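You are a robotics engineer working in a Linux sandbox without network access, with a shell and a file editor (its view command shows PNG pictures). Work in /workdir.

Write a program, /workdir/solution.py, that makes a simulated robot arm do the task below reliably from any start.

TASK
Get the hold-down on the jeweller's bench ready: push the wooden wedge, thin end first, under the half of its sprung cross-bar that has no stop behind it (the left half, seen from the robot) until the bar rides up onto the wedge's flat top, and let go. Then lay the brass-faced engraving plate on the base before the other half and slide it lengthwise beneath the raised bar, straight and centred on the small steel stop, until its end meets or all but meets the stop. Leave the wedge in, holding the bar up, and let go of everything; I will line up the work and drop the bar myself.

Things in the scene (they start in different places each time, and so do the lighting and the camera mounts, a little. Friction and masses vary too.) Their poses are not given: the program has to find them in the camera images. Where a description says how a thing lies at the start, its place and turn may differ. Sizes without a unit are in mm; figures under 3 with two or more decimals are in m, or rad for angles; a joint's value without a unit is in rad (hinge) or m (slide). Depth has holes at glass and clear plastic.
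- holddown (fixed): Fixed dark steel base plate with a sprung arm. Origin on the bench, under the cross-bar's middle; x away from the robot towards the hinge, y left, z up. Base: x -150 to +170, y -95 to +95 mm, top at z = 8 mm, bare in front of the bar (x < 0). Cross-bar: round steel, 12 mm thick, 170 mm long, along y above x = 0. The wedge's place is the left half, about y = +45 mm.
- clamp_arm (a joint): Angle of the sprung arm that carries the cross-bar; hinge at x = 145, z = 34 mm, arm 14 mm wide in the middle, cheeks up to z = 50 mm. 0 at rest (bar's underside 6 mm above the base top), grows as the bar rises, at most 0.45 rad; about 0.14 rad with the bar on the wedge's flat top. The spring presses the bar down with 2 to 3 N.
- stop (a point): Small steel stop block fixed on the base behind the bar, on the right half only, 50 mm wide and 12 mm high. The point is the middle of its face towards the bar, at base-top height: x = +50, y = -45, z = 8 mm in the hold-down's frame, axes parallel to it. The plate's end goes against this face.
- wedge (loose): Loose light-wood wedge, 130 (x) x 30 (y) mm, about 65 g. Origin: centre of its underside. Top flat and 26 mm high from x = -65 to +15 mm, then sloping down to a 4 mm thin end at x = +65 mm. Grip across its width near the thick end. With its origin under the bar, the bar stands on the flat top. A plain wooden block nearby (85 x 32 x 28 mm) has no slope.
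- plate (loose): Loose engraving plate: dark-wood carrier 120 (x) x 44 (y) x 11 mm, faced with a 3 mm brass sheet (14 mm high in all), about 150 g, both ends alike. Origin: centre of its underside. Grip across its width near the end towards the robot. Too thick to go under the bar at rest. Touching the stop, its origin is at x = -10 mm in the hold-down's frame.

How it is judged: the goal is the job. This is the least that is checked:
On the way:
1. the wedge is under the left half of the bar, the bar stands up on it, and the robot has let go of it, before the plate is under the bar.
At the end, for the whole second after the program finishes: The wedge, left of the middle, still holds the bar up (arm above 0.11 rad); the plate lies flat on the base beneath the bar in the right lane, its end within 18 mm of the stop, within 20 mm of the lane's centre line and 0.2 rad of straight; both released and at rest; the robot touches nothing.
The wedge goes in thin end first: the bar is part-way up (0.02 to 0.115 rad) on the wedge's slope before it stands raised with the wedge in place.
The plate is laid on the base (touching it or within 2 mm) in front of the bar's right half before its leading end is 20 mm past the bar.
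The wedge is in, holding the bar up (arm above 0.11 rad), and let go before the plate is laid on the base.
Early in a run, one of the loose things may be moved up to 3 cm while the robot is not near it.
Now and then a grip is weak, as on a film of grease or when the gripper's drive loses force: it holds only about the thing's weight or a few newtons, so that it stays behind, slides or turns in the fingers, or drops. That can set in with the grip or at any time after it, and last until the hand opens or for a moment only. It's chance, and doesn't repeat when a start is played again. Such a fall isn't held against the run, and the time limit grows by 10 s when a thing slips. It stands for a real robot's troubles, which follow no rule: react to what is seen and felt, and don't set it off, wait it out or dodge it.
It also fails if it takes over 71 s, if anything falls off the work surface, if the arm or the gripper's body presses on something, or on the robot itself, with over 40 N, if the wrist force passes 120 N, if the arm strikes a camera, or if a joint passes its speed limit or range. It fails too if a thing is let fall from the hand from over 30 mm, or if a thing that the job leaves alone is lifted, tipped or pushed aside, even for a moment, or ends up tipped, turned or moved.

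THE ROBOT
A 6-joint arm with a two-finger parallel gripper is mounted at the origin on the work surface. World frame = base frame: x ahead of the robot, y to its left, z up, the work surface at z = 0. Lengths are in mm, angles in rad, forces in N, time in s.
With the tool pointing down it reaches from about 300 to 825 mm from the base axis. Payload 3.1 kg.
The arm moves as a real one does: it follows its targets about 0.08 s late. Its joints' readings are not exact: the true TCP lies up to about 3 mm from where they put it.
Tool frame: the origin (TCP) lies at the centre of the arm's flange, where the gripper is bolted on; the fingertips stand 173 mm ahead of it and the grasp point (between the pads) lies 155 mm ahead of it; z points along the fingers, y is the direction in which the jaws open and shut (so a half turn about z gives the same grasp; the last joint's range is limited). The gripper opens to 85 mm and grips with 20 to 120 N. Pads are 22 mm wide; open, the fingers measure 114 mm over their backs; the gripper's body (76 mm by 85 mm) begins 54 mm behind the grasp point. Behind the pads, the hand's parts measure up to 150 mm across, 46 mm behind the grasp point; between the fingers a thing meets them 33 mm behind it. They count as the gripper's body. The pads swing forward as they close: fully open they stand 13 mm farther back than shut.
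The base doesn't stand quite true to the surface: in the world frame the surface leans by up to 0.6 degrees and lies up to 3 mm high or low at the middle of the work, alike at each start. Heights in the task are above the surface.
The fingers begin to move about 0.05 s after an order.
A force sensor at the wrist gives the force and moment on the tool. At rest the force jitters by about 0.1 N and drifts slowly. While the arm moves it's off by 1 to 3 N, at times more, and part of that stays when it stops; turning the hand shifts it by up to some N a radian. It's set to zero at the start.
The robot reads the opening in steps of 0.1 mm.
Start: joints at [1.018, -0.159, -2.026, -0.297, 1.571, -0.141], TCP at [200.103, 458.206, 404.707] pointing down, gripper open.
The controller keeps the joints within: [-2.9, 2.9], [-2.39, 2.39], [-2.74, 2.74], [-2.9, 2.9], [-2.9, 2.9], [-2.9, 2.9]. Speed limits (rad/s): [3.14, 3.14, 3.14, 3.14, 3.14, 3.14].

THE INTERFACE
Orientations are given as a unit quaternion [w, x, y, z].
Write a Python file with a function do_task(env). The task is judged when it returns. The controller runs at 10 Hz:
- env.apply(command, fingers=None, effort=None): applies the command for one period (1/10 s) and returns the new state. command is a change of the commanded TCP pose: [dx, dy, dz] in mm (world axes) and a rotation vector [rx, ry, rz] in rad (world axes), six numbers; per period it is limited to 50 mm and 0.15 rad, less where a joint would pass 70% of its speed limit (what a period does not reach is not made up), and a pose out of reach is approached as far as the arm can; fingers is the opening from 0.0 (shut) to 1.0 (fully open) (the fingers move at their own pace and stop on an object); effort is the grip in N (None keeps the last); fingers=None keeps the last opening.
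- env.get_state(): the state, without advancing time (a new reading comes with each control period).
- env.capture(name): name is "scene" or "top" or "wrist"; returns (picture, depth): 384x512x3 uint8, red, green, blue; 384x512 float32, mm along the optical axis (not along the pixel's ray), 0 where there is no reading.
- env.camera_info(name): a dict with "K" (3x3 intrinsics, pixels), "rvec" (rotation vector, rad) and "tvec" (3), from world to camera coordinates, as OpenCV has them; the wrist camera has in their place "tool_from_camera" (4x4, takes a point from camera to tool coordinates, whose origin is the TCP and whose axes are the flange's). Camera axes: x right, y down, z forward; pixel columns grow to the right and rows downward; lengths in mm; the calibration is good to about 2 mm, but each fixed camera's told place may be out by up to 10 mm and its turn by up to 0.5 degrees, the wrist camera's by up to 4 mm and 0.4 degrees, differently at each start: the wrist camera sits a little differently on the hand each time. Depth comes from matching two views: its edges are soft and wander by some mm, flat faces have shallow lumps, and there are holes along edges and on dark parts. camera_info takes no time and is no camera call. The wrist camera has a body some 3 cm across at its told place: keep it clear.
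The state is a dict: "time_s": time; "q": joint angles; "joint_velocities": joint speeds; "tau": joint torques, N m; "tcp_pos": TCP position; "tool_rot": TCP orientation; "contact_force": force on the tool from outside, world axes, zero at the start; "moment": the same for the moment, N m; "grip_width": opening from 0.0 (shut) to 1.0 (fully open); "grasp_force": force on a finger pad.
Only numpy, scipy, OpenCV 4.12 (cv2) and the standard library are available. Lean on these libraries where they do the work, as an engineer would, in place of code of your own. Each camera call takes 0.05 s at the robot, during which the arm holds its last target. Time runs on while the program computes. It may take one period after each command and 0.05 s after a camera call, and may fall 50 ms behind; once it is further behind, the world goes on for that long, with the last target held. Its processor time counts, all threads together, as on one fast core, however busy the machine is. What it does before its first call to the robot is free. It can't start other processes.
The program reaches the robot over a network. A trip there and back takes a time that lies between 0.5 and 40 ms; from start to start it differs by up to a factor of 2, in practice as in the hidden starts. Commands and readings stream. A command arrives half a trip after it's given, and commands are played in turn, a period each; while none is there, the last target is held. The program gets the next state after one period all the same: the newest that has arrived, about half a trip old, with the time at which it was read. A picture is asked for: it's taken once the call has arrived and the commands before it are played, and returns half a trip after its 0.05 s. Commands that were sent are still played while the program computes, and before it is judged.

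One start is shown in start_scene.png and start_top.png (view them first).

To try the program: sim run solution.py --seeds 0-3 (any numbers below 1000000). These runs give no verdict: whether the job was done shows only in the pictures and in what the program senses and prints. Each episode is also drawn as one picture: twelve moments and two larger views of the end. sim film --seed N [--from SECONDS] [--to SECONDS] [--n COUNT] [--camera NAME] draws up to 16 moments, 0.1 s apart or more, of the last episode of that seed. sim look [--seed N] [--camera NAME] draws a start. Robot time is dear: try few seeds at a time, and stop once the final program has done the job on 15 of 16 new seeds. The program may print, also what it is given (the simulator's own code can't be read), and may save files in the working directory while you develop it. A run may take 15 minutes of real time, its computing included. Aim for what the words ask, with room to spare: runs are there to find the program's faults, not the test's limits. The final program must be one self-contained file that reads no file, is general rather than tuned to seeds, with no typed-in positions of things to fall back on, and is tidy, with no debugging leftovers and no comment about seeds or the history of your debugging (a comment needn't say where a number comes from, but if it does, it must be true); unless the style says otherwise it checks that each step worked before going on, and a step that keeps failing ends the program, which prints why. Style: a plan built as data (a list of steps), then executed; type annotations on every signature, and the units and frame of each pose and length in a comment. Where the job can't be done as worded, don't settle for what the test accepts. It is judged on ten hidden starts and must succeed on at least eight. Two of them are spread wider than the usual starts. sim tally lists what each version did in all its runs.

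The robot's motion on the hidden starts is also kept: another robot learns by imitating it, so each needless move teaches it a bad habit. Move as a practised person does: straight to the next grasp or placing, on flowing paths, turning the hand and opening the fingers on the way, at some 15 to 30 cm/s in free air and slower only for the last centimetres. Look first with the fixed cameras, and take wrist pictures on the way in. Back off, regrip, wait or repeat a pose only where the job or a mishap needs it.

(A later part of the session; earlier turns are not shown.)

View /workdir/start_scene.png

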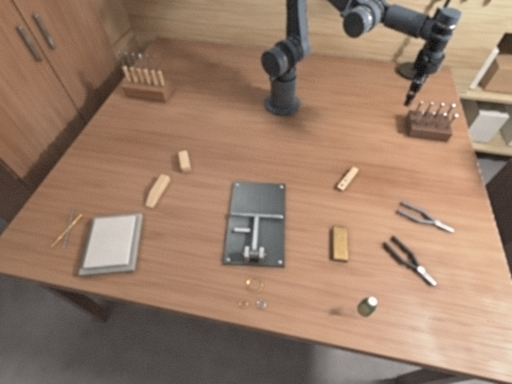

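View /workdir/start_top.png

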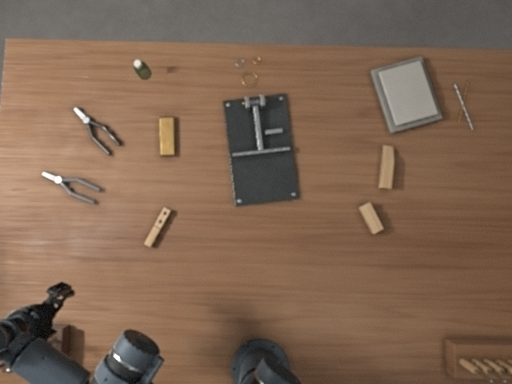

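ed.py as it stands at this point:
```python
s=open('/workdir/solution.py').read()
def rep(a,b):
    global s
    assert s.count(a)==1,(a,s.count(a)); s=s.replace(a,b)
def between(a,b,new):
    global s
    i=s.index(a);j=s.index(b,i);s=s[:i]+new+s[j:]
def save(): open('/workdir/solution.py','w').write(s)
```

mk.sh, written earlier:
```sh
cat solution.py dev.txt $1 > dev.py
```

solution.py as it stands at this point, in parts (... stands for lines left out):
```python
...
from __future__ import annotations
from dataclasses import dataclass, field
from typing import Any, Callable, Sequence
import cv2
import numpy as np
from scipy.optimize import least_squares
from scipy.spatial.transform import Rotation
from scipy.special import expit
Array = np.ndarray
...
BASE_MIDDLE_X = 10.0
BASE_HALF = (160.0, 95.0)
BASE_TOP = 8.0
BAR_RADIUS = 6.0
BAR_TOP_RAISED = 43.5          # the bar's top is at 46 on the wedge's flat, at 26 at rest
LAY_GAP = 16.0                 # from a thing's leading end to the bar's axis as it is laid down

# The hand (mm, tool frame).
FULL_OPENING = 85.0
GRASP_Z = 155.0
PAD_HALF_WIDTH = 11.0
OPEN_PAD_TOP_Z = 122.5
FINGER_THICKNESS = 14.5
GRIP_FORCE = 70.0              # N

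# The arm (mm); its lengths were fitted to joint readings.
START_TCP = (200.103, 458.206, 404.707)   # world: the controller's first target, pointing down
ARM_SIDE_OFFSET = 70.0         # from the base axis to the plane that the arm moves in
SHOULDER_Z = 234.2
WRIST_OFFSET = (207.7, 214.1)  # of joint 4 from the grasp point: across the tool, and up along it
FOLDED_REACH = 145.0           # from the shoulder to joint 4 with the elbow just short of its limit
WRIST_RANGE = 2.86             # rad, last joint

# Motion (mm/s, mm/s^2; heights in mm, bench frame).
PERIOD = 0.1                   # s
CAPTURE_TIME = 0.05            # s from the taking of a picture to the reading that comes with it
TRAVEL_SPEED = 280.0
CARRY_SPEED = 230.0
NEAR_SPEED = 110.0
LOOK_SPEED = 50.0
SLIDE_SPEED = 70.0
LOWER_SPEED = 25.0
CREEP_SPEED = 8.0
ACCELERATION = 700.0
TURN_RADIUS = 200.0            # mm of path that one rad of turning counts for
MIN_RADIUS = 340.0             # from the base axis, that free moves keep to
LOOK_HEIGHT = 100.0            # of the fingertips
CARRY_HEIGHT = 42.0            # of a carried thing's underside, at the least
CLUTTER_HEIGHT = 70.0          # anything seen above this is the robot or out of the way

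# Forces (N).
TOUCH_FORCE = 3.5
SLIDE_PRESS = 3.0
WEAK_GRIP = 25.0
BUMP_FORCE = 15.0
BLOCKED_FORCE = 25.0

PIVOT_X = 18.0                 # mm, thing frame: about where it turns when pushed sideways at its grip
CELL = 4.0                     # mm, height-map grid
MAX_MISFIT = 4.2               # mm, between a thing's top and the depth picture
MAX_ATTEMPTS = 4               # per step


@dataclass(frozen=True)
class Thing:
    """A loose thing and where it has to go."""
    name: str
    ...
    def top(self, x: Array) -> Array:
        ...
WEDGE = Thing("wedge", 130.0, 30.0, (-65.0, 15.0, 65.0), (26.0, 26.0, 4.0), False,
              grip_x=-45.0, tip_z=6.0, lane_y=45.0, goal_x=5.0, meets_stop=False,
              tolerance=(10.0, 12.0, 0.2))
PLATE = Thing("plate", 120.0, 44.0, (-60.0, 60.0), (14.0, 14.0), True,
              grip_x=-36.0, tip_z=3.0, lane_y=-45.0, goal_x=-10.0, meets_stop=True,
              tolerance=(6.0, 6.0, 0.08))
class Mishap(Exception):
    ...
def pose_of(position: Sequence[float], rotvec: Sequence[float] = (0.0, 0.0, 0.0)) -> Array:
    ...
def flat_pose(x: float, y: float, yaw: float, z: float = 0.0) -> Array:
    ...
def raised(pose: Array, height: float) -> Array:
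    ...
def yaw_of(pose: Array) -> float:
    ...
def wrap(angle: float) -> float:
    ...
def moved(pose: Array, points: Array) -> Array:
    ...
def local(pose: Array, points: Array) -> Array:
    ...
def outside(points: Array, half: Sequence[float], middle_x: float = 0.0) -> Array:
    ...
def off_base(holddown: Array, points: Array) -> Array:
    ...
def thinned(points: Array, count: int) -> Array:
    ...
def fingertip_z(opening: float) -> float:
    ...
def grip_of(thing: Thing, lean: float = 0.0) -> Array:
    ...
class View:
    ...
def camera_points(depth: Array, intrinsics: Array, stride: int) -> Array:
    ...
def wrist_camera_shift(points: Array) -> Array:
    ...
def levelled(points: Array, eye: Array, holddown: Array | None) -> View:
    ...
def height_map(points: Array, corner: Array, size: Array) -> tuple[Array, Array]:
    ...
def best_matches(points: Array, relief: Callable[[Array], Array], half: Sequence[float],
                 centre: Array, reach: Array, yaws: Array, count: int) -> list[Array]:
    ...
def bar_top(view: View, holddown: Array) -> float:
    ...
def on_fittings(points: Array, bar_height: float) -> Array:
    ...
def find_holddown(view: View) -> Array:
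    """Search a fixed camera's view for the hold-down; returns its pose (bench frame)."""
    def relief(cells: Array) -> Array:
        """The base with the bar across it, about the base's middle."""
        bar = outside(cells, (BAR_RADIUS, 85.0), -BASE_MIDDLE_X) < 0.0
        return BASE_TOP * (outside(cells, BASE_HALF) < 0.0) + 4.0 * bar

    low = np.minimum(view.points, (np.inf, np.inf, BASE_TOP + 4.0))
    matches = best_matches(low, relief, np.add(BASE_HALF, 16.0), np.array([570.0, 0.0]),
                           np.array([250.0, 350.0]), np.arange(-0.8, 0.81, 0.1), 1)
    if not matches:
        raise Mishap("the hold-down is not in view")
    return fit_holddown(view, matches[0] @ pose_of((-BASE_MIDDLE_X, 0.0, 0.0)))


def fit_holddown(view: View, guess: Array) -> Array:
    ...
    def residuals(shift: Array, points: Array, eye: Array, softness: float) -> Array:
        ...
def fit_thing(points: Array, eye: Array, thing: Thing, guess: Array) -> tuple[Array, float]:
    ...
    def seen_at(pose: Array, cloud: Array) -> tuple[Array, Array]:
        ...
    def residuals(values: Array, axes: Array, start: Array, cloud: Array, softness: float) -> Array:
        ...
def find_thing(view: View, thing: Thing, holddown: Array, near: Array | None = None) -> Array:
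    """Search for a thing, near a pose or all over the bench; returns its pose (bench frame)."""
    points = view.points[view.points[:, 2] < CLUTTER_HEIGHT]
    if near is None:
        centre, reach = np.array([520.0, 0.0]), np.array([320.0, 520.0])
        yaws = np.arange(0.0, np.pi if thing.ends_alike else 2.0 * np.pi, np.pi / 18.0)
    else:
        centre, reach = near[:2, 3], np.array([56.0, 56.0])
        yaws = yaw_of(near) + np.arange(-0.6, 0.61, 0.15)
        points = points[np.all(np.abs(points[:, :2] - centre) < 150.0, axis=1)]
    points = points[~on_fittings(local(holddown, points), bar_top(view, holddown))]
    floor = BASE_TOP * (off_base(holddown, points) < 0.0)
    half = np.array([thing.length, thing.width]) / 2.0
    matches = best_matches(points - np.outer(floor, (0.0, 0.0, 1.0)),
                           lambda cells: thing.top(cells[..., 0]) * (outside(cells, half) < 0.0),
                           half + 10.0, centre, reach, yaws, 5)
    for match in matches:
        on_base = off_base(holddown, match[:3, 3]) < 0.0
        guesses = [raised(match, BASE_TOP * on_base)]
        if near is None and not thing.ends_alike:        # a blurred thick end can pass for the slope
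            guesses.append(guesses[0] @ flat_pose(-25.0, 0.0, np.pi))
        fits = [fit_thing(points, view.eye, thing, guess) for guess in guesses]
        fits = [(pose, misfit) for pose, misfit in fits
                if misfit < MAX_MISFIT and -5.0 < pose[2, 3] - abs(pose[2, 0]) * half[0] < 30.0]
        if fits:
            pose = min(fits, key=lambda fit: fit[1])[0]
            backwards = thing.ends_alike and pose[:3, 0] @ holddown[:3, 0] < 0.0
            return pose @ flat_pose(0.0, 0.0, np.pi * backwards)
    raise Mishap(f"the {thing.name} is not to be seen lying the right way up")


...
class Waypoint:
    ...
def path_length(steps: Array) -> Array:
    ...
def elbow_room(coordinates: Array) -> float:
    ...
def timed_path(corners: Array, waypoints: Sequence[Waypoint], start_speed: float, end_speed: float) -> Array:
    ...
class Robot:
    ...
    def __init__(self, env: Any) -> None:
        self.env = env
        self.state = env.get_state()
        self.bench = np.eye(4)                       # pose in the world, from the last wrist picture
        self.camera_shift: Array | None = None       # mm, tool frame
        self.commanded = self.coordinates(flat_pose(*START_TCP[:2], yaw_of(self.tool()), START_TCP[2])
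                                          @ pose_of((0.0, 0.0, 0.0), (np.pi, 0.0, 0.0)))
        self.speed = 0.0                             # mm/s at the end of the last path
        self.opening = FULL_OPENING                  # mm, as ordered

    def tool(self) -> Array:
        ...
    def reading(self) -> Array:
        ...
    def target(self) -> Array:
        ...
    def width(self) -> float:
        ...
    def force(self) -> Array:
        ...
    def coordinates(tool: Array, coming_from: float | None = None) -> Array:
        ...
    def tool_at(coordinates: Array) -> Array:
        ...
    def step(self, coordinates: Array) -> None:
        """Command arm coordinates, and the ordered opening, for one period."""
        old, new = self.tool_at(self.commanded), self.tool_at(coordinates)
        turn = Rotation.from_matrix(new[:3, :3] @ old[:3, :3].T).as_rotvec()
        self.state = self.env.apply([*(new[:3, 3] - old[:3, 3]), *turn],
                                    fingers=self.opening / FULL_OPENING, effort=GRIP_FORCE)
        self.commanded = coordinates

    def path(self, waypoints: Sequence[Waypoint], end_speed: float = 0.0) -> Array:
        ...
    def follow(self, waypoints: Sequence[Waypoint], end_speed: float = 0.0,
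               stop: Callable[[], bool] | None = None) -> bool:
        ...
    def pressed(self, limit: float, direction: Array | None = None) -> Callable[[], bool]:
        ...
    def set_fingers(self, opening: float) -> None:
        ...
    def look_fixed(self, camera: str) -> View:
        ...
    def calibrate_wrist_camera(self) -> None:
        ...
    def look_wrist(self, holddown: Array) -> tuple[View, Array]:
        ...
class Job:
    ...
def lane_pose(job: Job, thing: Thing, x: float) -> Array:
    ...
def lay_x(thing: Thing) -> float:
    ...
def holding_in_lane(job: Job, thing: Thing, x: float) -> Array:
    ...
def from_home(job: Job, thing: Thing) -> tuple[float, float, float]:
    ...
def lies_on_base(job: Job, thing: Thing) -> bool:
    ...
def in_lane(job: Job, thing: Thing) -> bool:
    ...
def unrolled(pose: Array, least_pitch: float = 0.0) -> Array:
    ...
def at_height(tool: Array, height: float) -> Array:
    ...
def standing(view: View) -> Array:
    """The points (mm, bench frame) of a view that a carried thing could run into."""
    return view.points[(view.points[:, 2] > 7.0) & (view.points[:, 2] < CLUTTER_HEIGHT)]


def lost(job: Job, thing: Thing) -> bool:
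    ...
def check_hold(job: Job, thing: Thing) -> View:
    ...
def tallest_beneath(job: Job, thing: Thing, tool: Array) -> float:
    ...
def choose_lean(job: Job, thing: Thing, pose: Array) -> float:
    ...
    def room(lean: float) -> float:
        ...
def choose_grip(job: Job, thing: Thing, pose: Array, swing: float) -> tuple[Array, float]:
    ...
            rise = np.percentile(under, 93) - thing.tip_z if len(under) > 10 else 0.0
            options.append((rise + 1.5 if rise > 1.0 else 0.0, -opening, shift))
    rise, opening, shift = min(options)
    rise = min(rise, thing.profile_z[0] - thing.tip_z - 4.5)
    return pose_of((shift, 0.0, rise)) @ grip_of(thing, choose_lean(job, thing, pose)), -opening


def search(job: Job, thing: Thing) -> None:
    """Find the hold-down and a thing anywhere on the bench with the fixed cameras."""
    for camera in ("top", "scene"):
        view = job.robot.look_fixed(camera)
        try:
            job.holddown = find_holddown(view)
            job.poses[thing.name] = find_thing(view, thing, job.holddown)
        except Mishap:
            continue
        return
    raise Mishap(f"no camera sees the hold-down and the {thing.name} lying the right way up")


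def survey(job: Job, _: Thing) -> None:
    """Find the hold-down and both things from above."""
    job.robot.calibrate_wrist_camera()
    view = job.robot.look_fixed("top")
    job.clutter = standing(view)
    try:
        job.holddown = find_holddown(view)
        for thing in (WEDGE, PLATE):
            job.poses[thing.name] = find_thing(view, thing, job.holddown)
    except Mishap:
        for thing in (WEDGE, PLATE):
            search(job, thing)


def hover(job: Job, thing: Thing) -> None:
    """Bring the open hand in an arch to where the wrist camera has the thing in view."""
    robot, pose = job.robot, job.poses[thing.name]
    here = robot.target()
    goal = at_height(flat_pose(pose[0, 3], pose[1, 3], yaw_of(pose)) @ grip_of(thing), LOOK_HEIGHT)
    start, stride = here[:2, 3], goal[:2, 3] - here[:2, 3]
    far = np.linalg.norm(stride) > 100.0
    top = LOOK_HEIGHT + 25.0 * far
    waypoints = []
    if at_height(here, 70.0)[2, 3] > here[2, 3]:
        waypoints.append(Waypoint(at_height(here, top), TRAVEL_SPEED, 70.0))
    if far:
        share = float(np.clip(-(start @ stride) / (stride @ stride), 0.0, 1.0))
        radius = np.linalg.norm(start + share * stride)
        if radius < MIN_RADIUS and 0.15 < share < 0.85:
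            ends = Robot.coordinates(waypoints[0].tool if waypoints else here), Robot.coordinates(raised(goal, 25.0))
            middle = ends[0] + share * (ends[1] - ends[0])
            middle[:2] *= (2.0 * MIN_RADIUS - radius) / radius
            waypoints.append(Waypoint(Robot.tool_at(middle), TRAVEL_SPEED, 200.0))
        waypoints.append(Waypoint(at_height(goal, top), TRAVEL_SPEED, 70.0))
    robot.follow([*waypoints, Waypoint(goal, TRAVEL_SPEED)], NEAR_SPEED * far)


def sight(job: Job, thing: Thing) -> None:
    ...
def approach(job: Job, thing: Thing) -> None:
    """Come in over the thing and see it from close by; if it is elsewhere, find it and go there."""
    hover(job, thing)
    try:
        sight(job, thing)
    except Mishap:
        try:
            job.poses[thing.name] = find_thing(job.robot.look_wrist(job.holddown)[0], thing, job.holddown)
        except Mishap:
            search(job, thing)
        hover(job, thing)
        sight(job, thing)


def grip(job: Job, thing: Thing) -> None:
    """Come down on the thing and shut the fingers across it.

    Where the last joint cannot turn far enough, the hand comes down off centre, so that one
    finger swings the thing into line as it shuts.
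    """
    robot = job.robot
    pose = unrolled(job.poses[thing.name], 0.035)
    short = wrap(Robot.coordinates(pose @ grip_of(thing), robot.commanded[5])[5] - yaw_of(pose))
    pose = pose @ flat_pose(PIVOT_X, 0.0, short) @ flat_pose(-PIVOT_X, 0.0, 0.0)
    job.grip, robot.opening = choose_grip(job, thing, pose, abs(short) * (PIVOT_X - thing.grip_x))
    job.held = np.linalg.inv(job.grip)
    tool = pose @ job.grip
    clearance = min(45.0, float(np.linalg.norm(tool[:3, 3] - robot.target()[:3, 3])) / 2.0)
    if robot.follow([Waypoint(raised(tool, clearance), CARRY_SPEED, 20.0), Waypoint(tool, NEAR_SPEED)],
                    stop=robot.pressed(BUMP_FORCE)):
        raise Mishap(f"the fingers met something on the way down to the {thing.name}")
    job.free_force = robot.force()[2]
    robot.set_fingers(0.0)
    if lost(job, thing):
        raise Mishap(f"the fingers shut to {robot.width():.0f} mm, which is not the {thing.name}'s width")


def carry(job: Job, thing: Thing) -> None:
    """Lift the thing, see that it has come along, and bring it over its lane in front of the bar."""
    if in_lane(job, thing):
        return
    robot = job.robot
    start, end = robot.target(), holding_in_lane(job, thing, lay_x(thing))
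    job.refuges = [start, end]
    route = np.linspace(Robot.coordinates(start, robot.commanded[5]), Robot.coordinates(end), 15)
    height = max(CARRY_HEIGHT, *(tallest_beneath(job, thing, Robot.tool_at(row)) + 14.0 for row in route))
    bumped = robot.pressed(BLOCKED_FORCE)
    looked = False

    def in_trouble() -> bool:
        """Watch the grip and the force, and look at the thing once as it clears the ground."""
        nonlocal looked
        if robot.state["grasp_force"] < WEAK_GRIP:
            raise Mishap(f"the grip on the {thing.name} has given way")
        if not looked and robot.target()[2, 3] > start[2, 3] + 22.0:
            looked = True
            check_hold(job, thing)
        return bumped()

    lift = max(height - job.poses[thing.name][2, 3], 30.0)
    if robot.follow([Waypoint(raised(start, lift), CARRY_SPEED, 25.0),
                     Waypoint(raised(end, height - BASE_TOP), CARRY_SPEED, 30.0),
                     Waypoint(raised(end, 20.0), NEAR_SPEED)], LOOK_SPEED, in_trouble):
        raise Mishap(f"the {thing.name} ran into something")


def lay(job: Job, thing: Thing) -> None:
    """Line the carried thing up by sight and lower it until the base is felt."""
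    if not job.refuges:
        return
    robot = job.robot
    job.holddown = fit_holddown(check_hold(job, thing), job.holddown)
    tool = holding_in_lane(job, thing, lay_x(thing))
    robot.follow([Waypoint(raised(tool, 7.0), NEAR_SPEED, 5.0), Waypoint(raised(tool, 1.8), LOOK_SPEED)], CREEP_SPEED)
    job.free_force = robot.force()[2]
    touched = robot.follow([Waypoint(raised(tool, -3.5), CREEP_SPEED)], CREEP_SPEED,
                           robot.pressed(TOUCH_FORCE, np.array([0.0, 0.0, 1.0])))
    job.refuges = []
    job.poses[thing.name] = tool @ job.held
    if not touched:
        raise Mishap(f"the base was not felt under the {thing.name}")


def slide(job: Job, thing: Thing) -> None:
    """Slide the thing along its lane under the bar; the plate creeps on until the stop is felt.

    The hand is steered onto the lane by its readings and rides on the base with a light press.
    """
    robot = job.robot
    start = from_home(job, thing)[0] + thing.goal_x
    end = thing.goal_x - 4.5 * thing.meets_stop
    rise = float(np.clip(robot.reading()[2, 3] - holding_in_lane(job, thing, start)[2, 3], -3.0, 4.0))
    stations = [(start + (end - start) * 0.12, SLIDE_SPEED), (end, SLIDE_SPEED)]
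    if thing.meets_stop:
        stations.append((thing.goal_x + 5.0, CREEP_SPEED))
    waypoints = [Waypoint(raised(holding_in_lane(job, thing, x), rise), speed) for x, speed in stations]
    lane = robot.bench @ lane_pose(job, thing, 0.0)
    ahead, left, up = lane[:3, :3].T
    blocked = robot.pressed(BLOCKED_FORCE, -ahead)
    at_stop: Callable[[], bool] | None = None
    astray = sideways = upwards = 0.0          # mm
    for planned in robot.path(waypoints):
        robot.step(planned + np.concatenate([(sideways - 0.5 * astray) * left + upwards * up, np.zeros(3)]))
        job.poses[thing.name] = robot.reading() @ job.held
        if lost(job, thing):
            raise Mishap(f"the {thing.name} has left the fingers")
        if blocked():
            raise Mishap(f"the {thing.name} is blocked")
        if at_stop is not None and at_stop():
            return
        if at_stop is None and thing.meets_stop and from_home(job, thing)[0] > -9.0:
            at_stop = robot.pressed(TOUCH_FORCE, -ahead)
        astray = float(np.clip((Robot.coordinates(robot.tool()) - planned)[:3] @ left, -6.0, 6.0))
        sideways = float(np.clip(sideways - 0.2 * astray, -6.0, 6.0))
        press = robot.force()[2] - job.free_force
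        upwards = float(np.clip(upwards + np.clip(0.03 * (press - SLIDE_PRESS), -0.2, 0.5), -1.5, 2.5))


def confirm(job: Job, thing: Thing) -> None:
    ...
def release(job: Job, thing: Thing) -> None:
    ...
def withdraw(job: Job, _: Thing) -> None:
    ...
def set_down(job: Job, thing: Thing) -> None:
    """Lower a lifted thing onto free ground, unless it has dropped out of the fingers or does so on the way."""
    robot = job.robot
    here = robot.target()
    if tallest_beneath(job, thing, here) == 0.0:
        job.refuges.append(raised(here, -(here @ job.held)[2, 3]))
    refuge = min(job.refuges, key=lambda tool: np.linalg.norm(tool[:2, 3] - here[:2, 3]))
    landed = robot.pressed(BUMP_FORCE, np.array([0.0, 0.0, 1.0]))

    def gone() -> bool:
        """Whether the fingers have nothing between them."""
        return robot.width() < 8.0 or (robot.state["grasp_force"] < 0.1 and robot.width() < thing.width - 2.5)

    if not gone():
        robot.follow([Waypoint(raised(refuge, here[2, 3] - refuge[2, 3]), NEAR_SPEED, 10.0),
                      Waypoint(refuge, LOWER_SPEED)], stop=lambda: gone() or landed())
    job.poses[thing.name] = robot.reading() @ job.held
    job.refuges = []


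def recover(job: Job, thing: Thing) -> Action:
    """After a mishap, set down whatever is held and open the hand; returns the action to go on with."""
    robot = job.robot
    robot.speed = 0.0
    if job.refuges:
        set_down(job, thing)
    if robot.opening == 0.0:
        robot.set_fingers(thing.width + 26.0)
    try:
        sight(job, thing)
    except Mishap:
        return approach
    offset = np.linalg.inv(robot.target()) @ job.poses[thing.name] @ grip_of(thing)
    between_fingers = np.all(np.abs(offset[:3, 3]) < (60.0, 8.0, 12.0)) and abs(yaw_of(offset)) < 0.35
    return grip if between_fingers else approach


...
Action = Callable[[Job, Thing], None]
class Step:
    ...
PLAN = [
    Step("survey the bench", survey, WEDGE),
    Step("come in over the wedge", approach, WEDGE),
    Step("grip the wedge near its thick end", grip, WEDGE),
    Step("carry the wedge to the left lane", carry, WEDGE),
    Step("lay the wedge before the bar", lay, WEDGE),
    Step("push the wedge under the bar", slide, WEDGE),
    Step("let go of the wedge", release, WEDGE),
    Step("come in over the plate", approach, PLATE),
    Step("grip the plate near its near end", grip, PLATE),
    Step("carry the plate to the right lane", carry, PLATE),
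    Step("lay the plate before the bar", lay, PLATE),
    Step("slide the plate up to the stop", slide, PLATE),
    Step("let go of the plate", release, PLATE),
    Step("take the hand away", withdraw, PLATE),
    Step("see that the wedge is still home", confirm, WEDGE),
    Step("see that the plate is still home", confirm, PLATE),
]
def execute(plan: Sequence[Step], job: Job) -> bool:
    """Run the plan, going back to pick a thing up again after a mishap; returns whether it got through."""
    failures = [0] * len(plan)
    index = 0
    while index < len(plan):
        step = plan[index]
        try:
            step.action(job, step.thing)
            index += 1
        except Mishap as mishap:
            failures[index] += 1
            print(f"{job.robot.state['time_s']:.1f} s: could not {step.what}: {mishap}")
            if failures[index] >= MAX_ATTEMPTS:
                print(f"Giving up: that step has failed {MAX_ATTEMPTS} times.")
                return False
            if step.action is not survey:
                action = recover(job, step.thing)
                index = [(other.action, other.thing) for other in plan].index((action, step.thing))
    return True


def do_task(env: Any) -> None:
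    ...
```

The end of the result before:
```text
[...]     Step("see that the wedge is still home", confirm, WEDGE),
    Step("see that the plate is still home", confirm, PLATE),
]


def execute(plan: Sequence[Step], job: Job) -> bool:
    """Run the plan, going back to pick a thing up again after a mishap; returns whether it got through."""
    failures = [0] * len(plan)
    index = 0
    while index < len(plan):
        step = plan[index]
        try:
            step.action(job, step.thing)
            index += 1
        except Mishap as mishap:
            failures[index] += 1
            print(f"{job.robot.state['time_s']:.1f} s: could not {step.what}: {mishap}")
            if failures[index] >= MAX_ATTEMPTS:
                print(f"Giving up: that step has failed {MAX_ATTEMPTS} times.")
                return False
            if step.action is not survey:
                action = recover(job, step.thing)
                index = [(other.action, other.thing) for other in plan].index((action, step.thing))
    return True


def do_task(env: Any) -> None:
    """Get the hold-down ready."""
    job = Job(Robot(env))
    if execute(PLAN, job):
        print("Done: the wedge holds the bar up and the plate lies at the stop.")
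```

```bash
cd /workdir; python3 - <<'E'
from ed import *
import ed
rep("CARRY_HEIGHT = 42.0 ","CARRY_HEIGHT = 46.0 ")
rep("Robot.tool_at(row)) + 14.0","Robot.tool_at(row)) + 16.0")
rep("Waypoint(raised(end, 20.0), NEAR_SPEED)]","Waypoint(raised(end, 29.0), NEAR_SPEED)]")
rep("    robot.follow([Waypoint(raised(tool, 7.0), NEAR_SPEED, 5.0), Waypoint(raised(tool, 1.8), LOOK_SPEED)], CREEP_SPEED)",
    "    robot.follow([Waypoint(raised(tool, 20.0), NEAR_SPEED, 8.0), Waypoint(raised(tool, 1.8), SLIDE_SPEED)],\n                 CREEP_SPEED)")
rep('''    """Line the carried thing up by sight and lower it until the base is felt."""''','''    """Line the carried thing up by sight, still above the bar at rest, and lower it until the base is felt."""''')
between("def search(","def hover",'''def search(robot: Robot, thing: Thing) -> tuple[Array, Array]:
    """Poses (bench frame) of the hold-down and of a thing, from the first fixed camera that sees both."""
    for camera in ("top", "scene"):
        view = robot.look_fixed(camera)
        try:
            holddown = find_holddown(view)
            return holddown, find_thing(view, thing, holddown)
        except Mishap:
            continue
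    raise Mishap(f"no camera sees the hold-down and the {thing.name} lying the right way up")


def survey(job: Job, _: Thing) -> None:
    """Find the hold-down and both things, from above if they can be made out from there."""
    job.robot.calibrate_wrist_camera()
    view = job.robot.look_fixed("top")
    job.clutter = standing(view)
    try:
        job.holddown = find_holddown(view)
        job.poses = {thing.name: find_thing(view, thing, job.holddown) for thing in (WEDGE, PLATE)}
    except Mishap:
        for thing in (PLATE, WEDGE):
            job.holddown, job.poses[thing.name] = search(job.robot, thing)


''')
rep('''            search(job, thing)
        hover''','''            holddown, pose = search(job.robot, thing)
            job.poses[thing.name] = job.holddown @ np.linalg.inv(holddown) @ pose
        hover''')
rep("(view.points[:, 2] > 7.0) & (view.points[:, 2] < CLUTTER_HEIGHT)","(view.points[:, 2] > 7.0) & (view.points[:, 2] < 150.0)")
rep("CLUTTER_HEIGHT = 70.0          # anything seen above this is the robot or out of the way\n","")
ed.s=ed.s.replace("CLUTTER_HEIGHT","SEARCH_HEIGHT")
between("PIVOT_X = 18.0","MAX_ATTEMPTS",'''# Searching (mm, bench frame).
SEARCH_MIDDLE = (520.0, 0.0)   # of the part of the bench in front of the robot
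SEARCH_REACH = (320.0, 560.0)  # from that middle, along x and y
SEARCH_HEIGHT = 70.0           # above this, no point belongs to a thing that lies on the bench
CELL = 4.0                     # of the height maps
MAX_MISFIT = 4.2               # between a thing's top and the depth picture

PIVOT_X = 18.0                 # mm, thing frame: about where a thing turns when pushed sideways at its grip
''')
rep("np.array([520.0, 0.0]), np.array([320.0, 520.0])","np.array(SEARCH_MIDDLE), np.array(SEARCH_REACH)")
rep('''np.array([570.0, 0.0]),
                           np.array([250.0, 350.0]), np.arange''','''np.array(SEARCH_MIDDLE),
                           np.subtract(SEARCH_REACH, BASE_HALF[1]), np.arange''')
rep("GRIP_FORCE = 70.0              # N\n","")
rep("TOUCH_FORCE = 3.5\nSLIDE_PRESS = 3.0\nWEAK_GRIP = 25.0\nBUMP_FORCE = 15.0\nBLOCKED_FORCE = 25.0",
'''GRIP_FORCE = 70.0
EASY_GRIP = 20.0               # lets a drooping thing turn flat as it is set down
WEAK_GRIP = 25.0               # on a pad: under this, a grip has given way
TOUCH_FORCE = 3.5
SLIDE_PRESS = 3.0
BUMP_FORCE = 15.0
BLOCKED_FORCE = 25.0''')
rep("effort=GRIP_FORCE)","effort=self.effort)")
rep("        self.opening = FULL_OPENING                  # mm, as ordered\n","        self.opening = FULL_OPENING                  # mm, as ordered\n        self.effort = GRIP_FORCE                     # N, as ordered\n")
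rep("    if not gone():\n","    if not gone():\n        robot.effort = EASY_GRIP\n")
rep("    robot.set_fingers(0.0)\n","    robot.effort = GRIP_FORCE\n    robot.set_fingers(0.0)\n")
rep("self.camera_shift: Array | None = None       # mm, tool frame","self.camera_shift = np.zeros(3)              # mm, tool frame")
rep('''    """Bring the open hand in an arch to where the wrist camera has the thing in view."""''','''    """Bring the open hand in an arch, bent round the robot's base, to where it has the thing in view."""''')
rep("    start, stride = here[:2, 3], goal[:2, 3] - here[:2, 3]\n","    start, stride = here[:2, 3], goal[:2, 3] - here[:2, 3]         # mm, bench frame\n")
rep("    top = LOOK_HEIGHT + 25.0 * far\n","    top = LOOK_HEIGHT + 25.0 * far                                 # mm, of the fingertips\n")
rep("    start = from_home(job, thing)[0] + thing.goal_x\n","    start = from_home(job, thing)[0] + thing.goal_x        # start, end: mm, hold-down frame\n")
rep("    astray = sideways = upwards = 0.0          # mm","    astray = sideways = upwards = 0.0          # mm, along left and up (world)")
rep("    between_fingers = np.all(","    between_fingers = np.all(")
save()
E
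python3 -m pyflakes solution.py 2>/dev/null; awk 'length>120' solution.py
sh mk.sh inj.txt
t(){ echo "$2" > scen.txt; echo "== $2"; sim run dev.py --seeds $1-$1 | grep -v "hold \[\|survey\|lay [wp].*: at\|confirm [wp].*: at\|1 run"; }
t 14 "('carry plate',8,44.3,1)"; t 15 "('carry wedge',8,30.2,1)"; t 16 "('slide wedge',0,31,99)";  t 17 "('carry wedge',12,36,3)"
```

```text
== ('carry plate',8,44.3,1)
seed 14: ran (27.4 s, 0.84 s of it while the program computed)
  peaks (forces smoothed over 0.04 s; joint_speed as a share of its limit): {'wrist_N': 48.04, 'joint_speed': 0.35}
  printed:
    2.6 approach wedge: at [562.9  206.83   0.16] 2.09 home [ 52.48 263.82   1.94] hd [ 552.41 -107.12] 0.151 bar 0.0
    8.8 release wedge: at [550.16 -73.92   8.26] 0.13 home [-1.31  0.34  0.01] hd [ 552.02 -119.37] 0.122 bar 45.7
    10.5 approach plate: at [ 503.8  -332.97    0.08] -0.68 home [ -63.93 -161.11   -0.81] hd [ 552.02 -119.37] 0.122 bar 45.8
       inject at 12.525
    12.6 s: could not carry the plate to the right lane: the grip on the plate has given way
    13.9 approach plate: at [ 488.58 -243.26    4.94] -0.11 home [-71.21 -70.93  -0.24] hd [ 554.07 -117.78] 0.13 bar 45.9
    15.5 s: could not carry the plate to the right lane: the plate ran into something
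    17.1 approach plate: at [ 488.59 -243.33    4.99] -0.12 home [-71.39 -70.92  -0.26] hd [ 554.21 -117.81] 0.13 bar 45.9
    18.7 s: could not carry the plate to the right lane: the plate ran into something
    20.4 approach plate: at [ 489.36 -242.99    5.07] -0.15 home [-70.55 -70.92  -0.28] hd [ 554.33 -117.67] 0.129 bar 45.9
    25.1 release plate: at [ 551.65 -164.25    8.08] 0.12 home [ 2.25 -0.31 -0.01] hd [ 553.48 -118.31] 0.13 bar 45.8
    RESULT True plate [ 0.97 -1.13  0.  ]
    /workdir/logs/552_-117.pkl min grasp force 0.0
seed 14 drawn, picture: /workdir/pics/film_38_14.png
== ('carry wedge',8,30.2,1)
seed 15: ran (22.81 s, 0.51 s of it while the program computed)
  peaks (forces smoothed over 0.04 s; joint_speed as a share of its limit): {'wrist_N': 17.86, 'joint_speed': 0.46}
  printed:
    3.3 approach wedge: at [348.4  209.68   0.22] -2.19 home [-251.71  158.     -2.  ] hd [552.37 -36.23] -0.19 bar 0.0
       inject at 5.4167
    5.5 s: could not carry the wedge to the left lane: the grip on the wedge has given way
    6.7 approach wedge: at [385.83 145.16   0.26] -1.65 home [-202.78  101.71   -1.46] hd [552.37 -36.23] -0.19 bar 24.6
    12.8 release wedge: at [563.42  -1.52   8.07] -0.22 home [-0.61 -0.59 -0.01] hd [550.08 -44.11] -0.205 bar 45.6
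    14.6 approach plate: at [ 588.23 -299.59    0.06] 0.15 home [  99.36 -197.36    0.35] hd [550.08 -44.11] -0.205 bar 45.2
    20.5 release plate: at [535.4  -85.35   8.15] -0.2 home [ 2.27  0.36 -0.  ] hd [551.8  -43.13] -0.199 bar 45.7
    RESULT True plate [ 1.17 -0.94  0.  ]
    /workdir/logs/551_-41.pkl min grasp force 0.0
seed 15 drawn, picture: /workdir/pics/film_39_15.png
== ('slide wedge',0,31,99)
seed 16: ran (23.99 s, 0.91 s of it while the program computed)
  peaks (forces smoothed over 0.04 s; joint_speed as a share of its limit): {'wrist_N': 16.84, 'joint_speed': 0.27}
  printed:
    3.4 approach wedge: at [ 517.93 -158.46    0.09] -0.36 home [  -3.67 -178.74   -0.29] hd [525.1  -24.91] -0.064 bar 25.6
       inject at 7.0917
    8.8 s: could not let go of the wedge: the wedge is not to be seen lying the right way up
    8.9 release wedge: at [534.52  23.64   7.53] -0.08 home [-2.62 -0.41  0.  ] hd [528.45 -20.6 ] -0.083 bar 25.4
    9.8 approach wedge: at [452.64  31.31   8.15] -0.1 home [-83.75  -1.36  -0.01] hd [527.6  -18.55] -0.081 bar 25.6
    13.0 release wedge: at [534.95  24.84   8.06] -0.09 home [-1.19 -1.15 -0.01] hd [527.6  -18.55] -0.081 bar 45.5
    15.3 approach plate: at [318.8  373.81   0.01] 0.64 home [-229.84  419.2     0.72] hd [527.6  -18.55] -0.081 bar 0.0
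    21.6 release plate: at [518.51 -64.86   8.  ] -0.09 home [ 2.13 -0.27 -0.01] hd [529.89 -20.34] -0.078 bar 45.6
    RESULT True plate [ 0.87 -1.01 -0.02]
    /workdir/logs/529_-19.pkl min grasp force 0.0
seed 16 drawn, picture: /workdir/pics/film_40_16.png
== ('carry wedge',12,36,3)
seed 17: ran (23.57 s, 0.51 s of it while the program computed)
  peaks (forces smoothed over 0.04 s; joint_speed as a share of its limit): {'wrist_N': 13.13, 'joint_speed': 0.28}
  printed:
    2.2 approach wedge: at [567.17 326.44   0.07] 0.02 home [ 11.28 346.3    0.07] hd [531.43 -63.57] -0.05 bar 0.0
       inject at 4.6583
    4.8 s: could not carry the wedge to the left lane: the grip on the wedge has given way
    6.4 approach wedge: at [500.88 135.52   0.09] 0.09 home [-45.43 152.33   0.14] hd [531.43 -63.57] -0.05 bar 24.4
    7.9 s: could not carry the wedge to the left lane: the grip on the wedge has given way
    13.3 release wedge: at [547.02 -31.38   8.15] -0.08 home [ 0.06  0.46 -0.  ] hd [538.47 -76.32] -0.077 bar 45.6
    15.1 approach plate: at [505.34 254.62   0.04] -0.04 home [-48.58 372.39   0.04] hd [538.47 -76.32] -0.077 bar 0.0
    21.3 release plate: at [ 529.42 -119.12    7.99] -0.07 home [2.25 0.44 0.  ] hd [540.41 -75.25] -0.073 bar 45.7
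    RESULT True plate [ 1.29 -0.41 -0.  ]
    /workdir/logs/539_-74.pkl min grasp force 0.0
seed 17 drawn, picture: /workdir/pics/film_41_17.png
```

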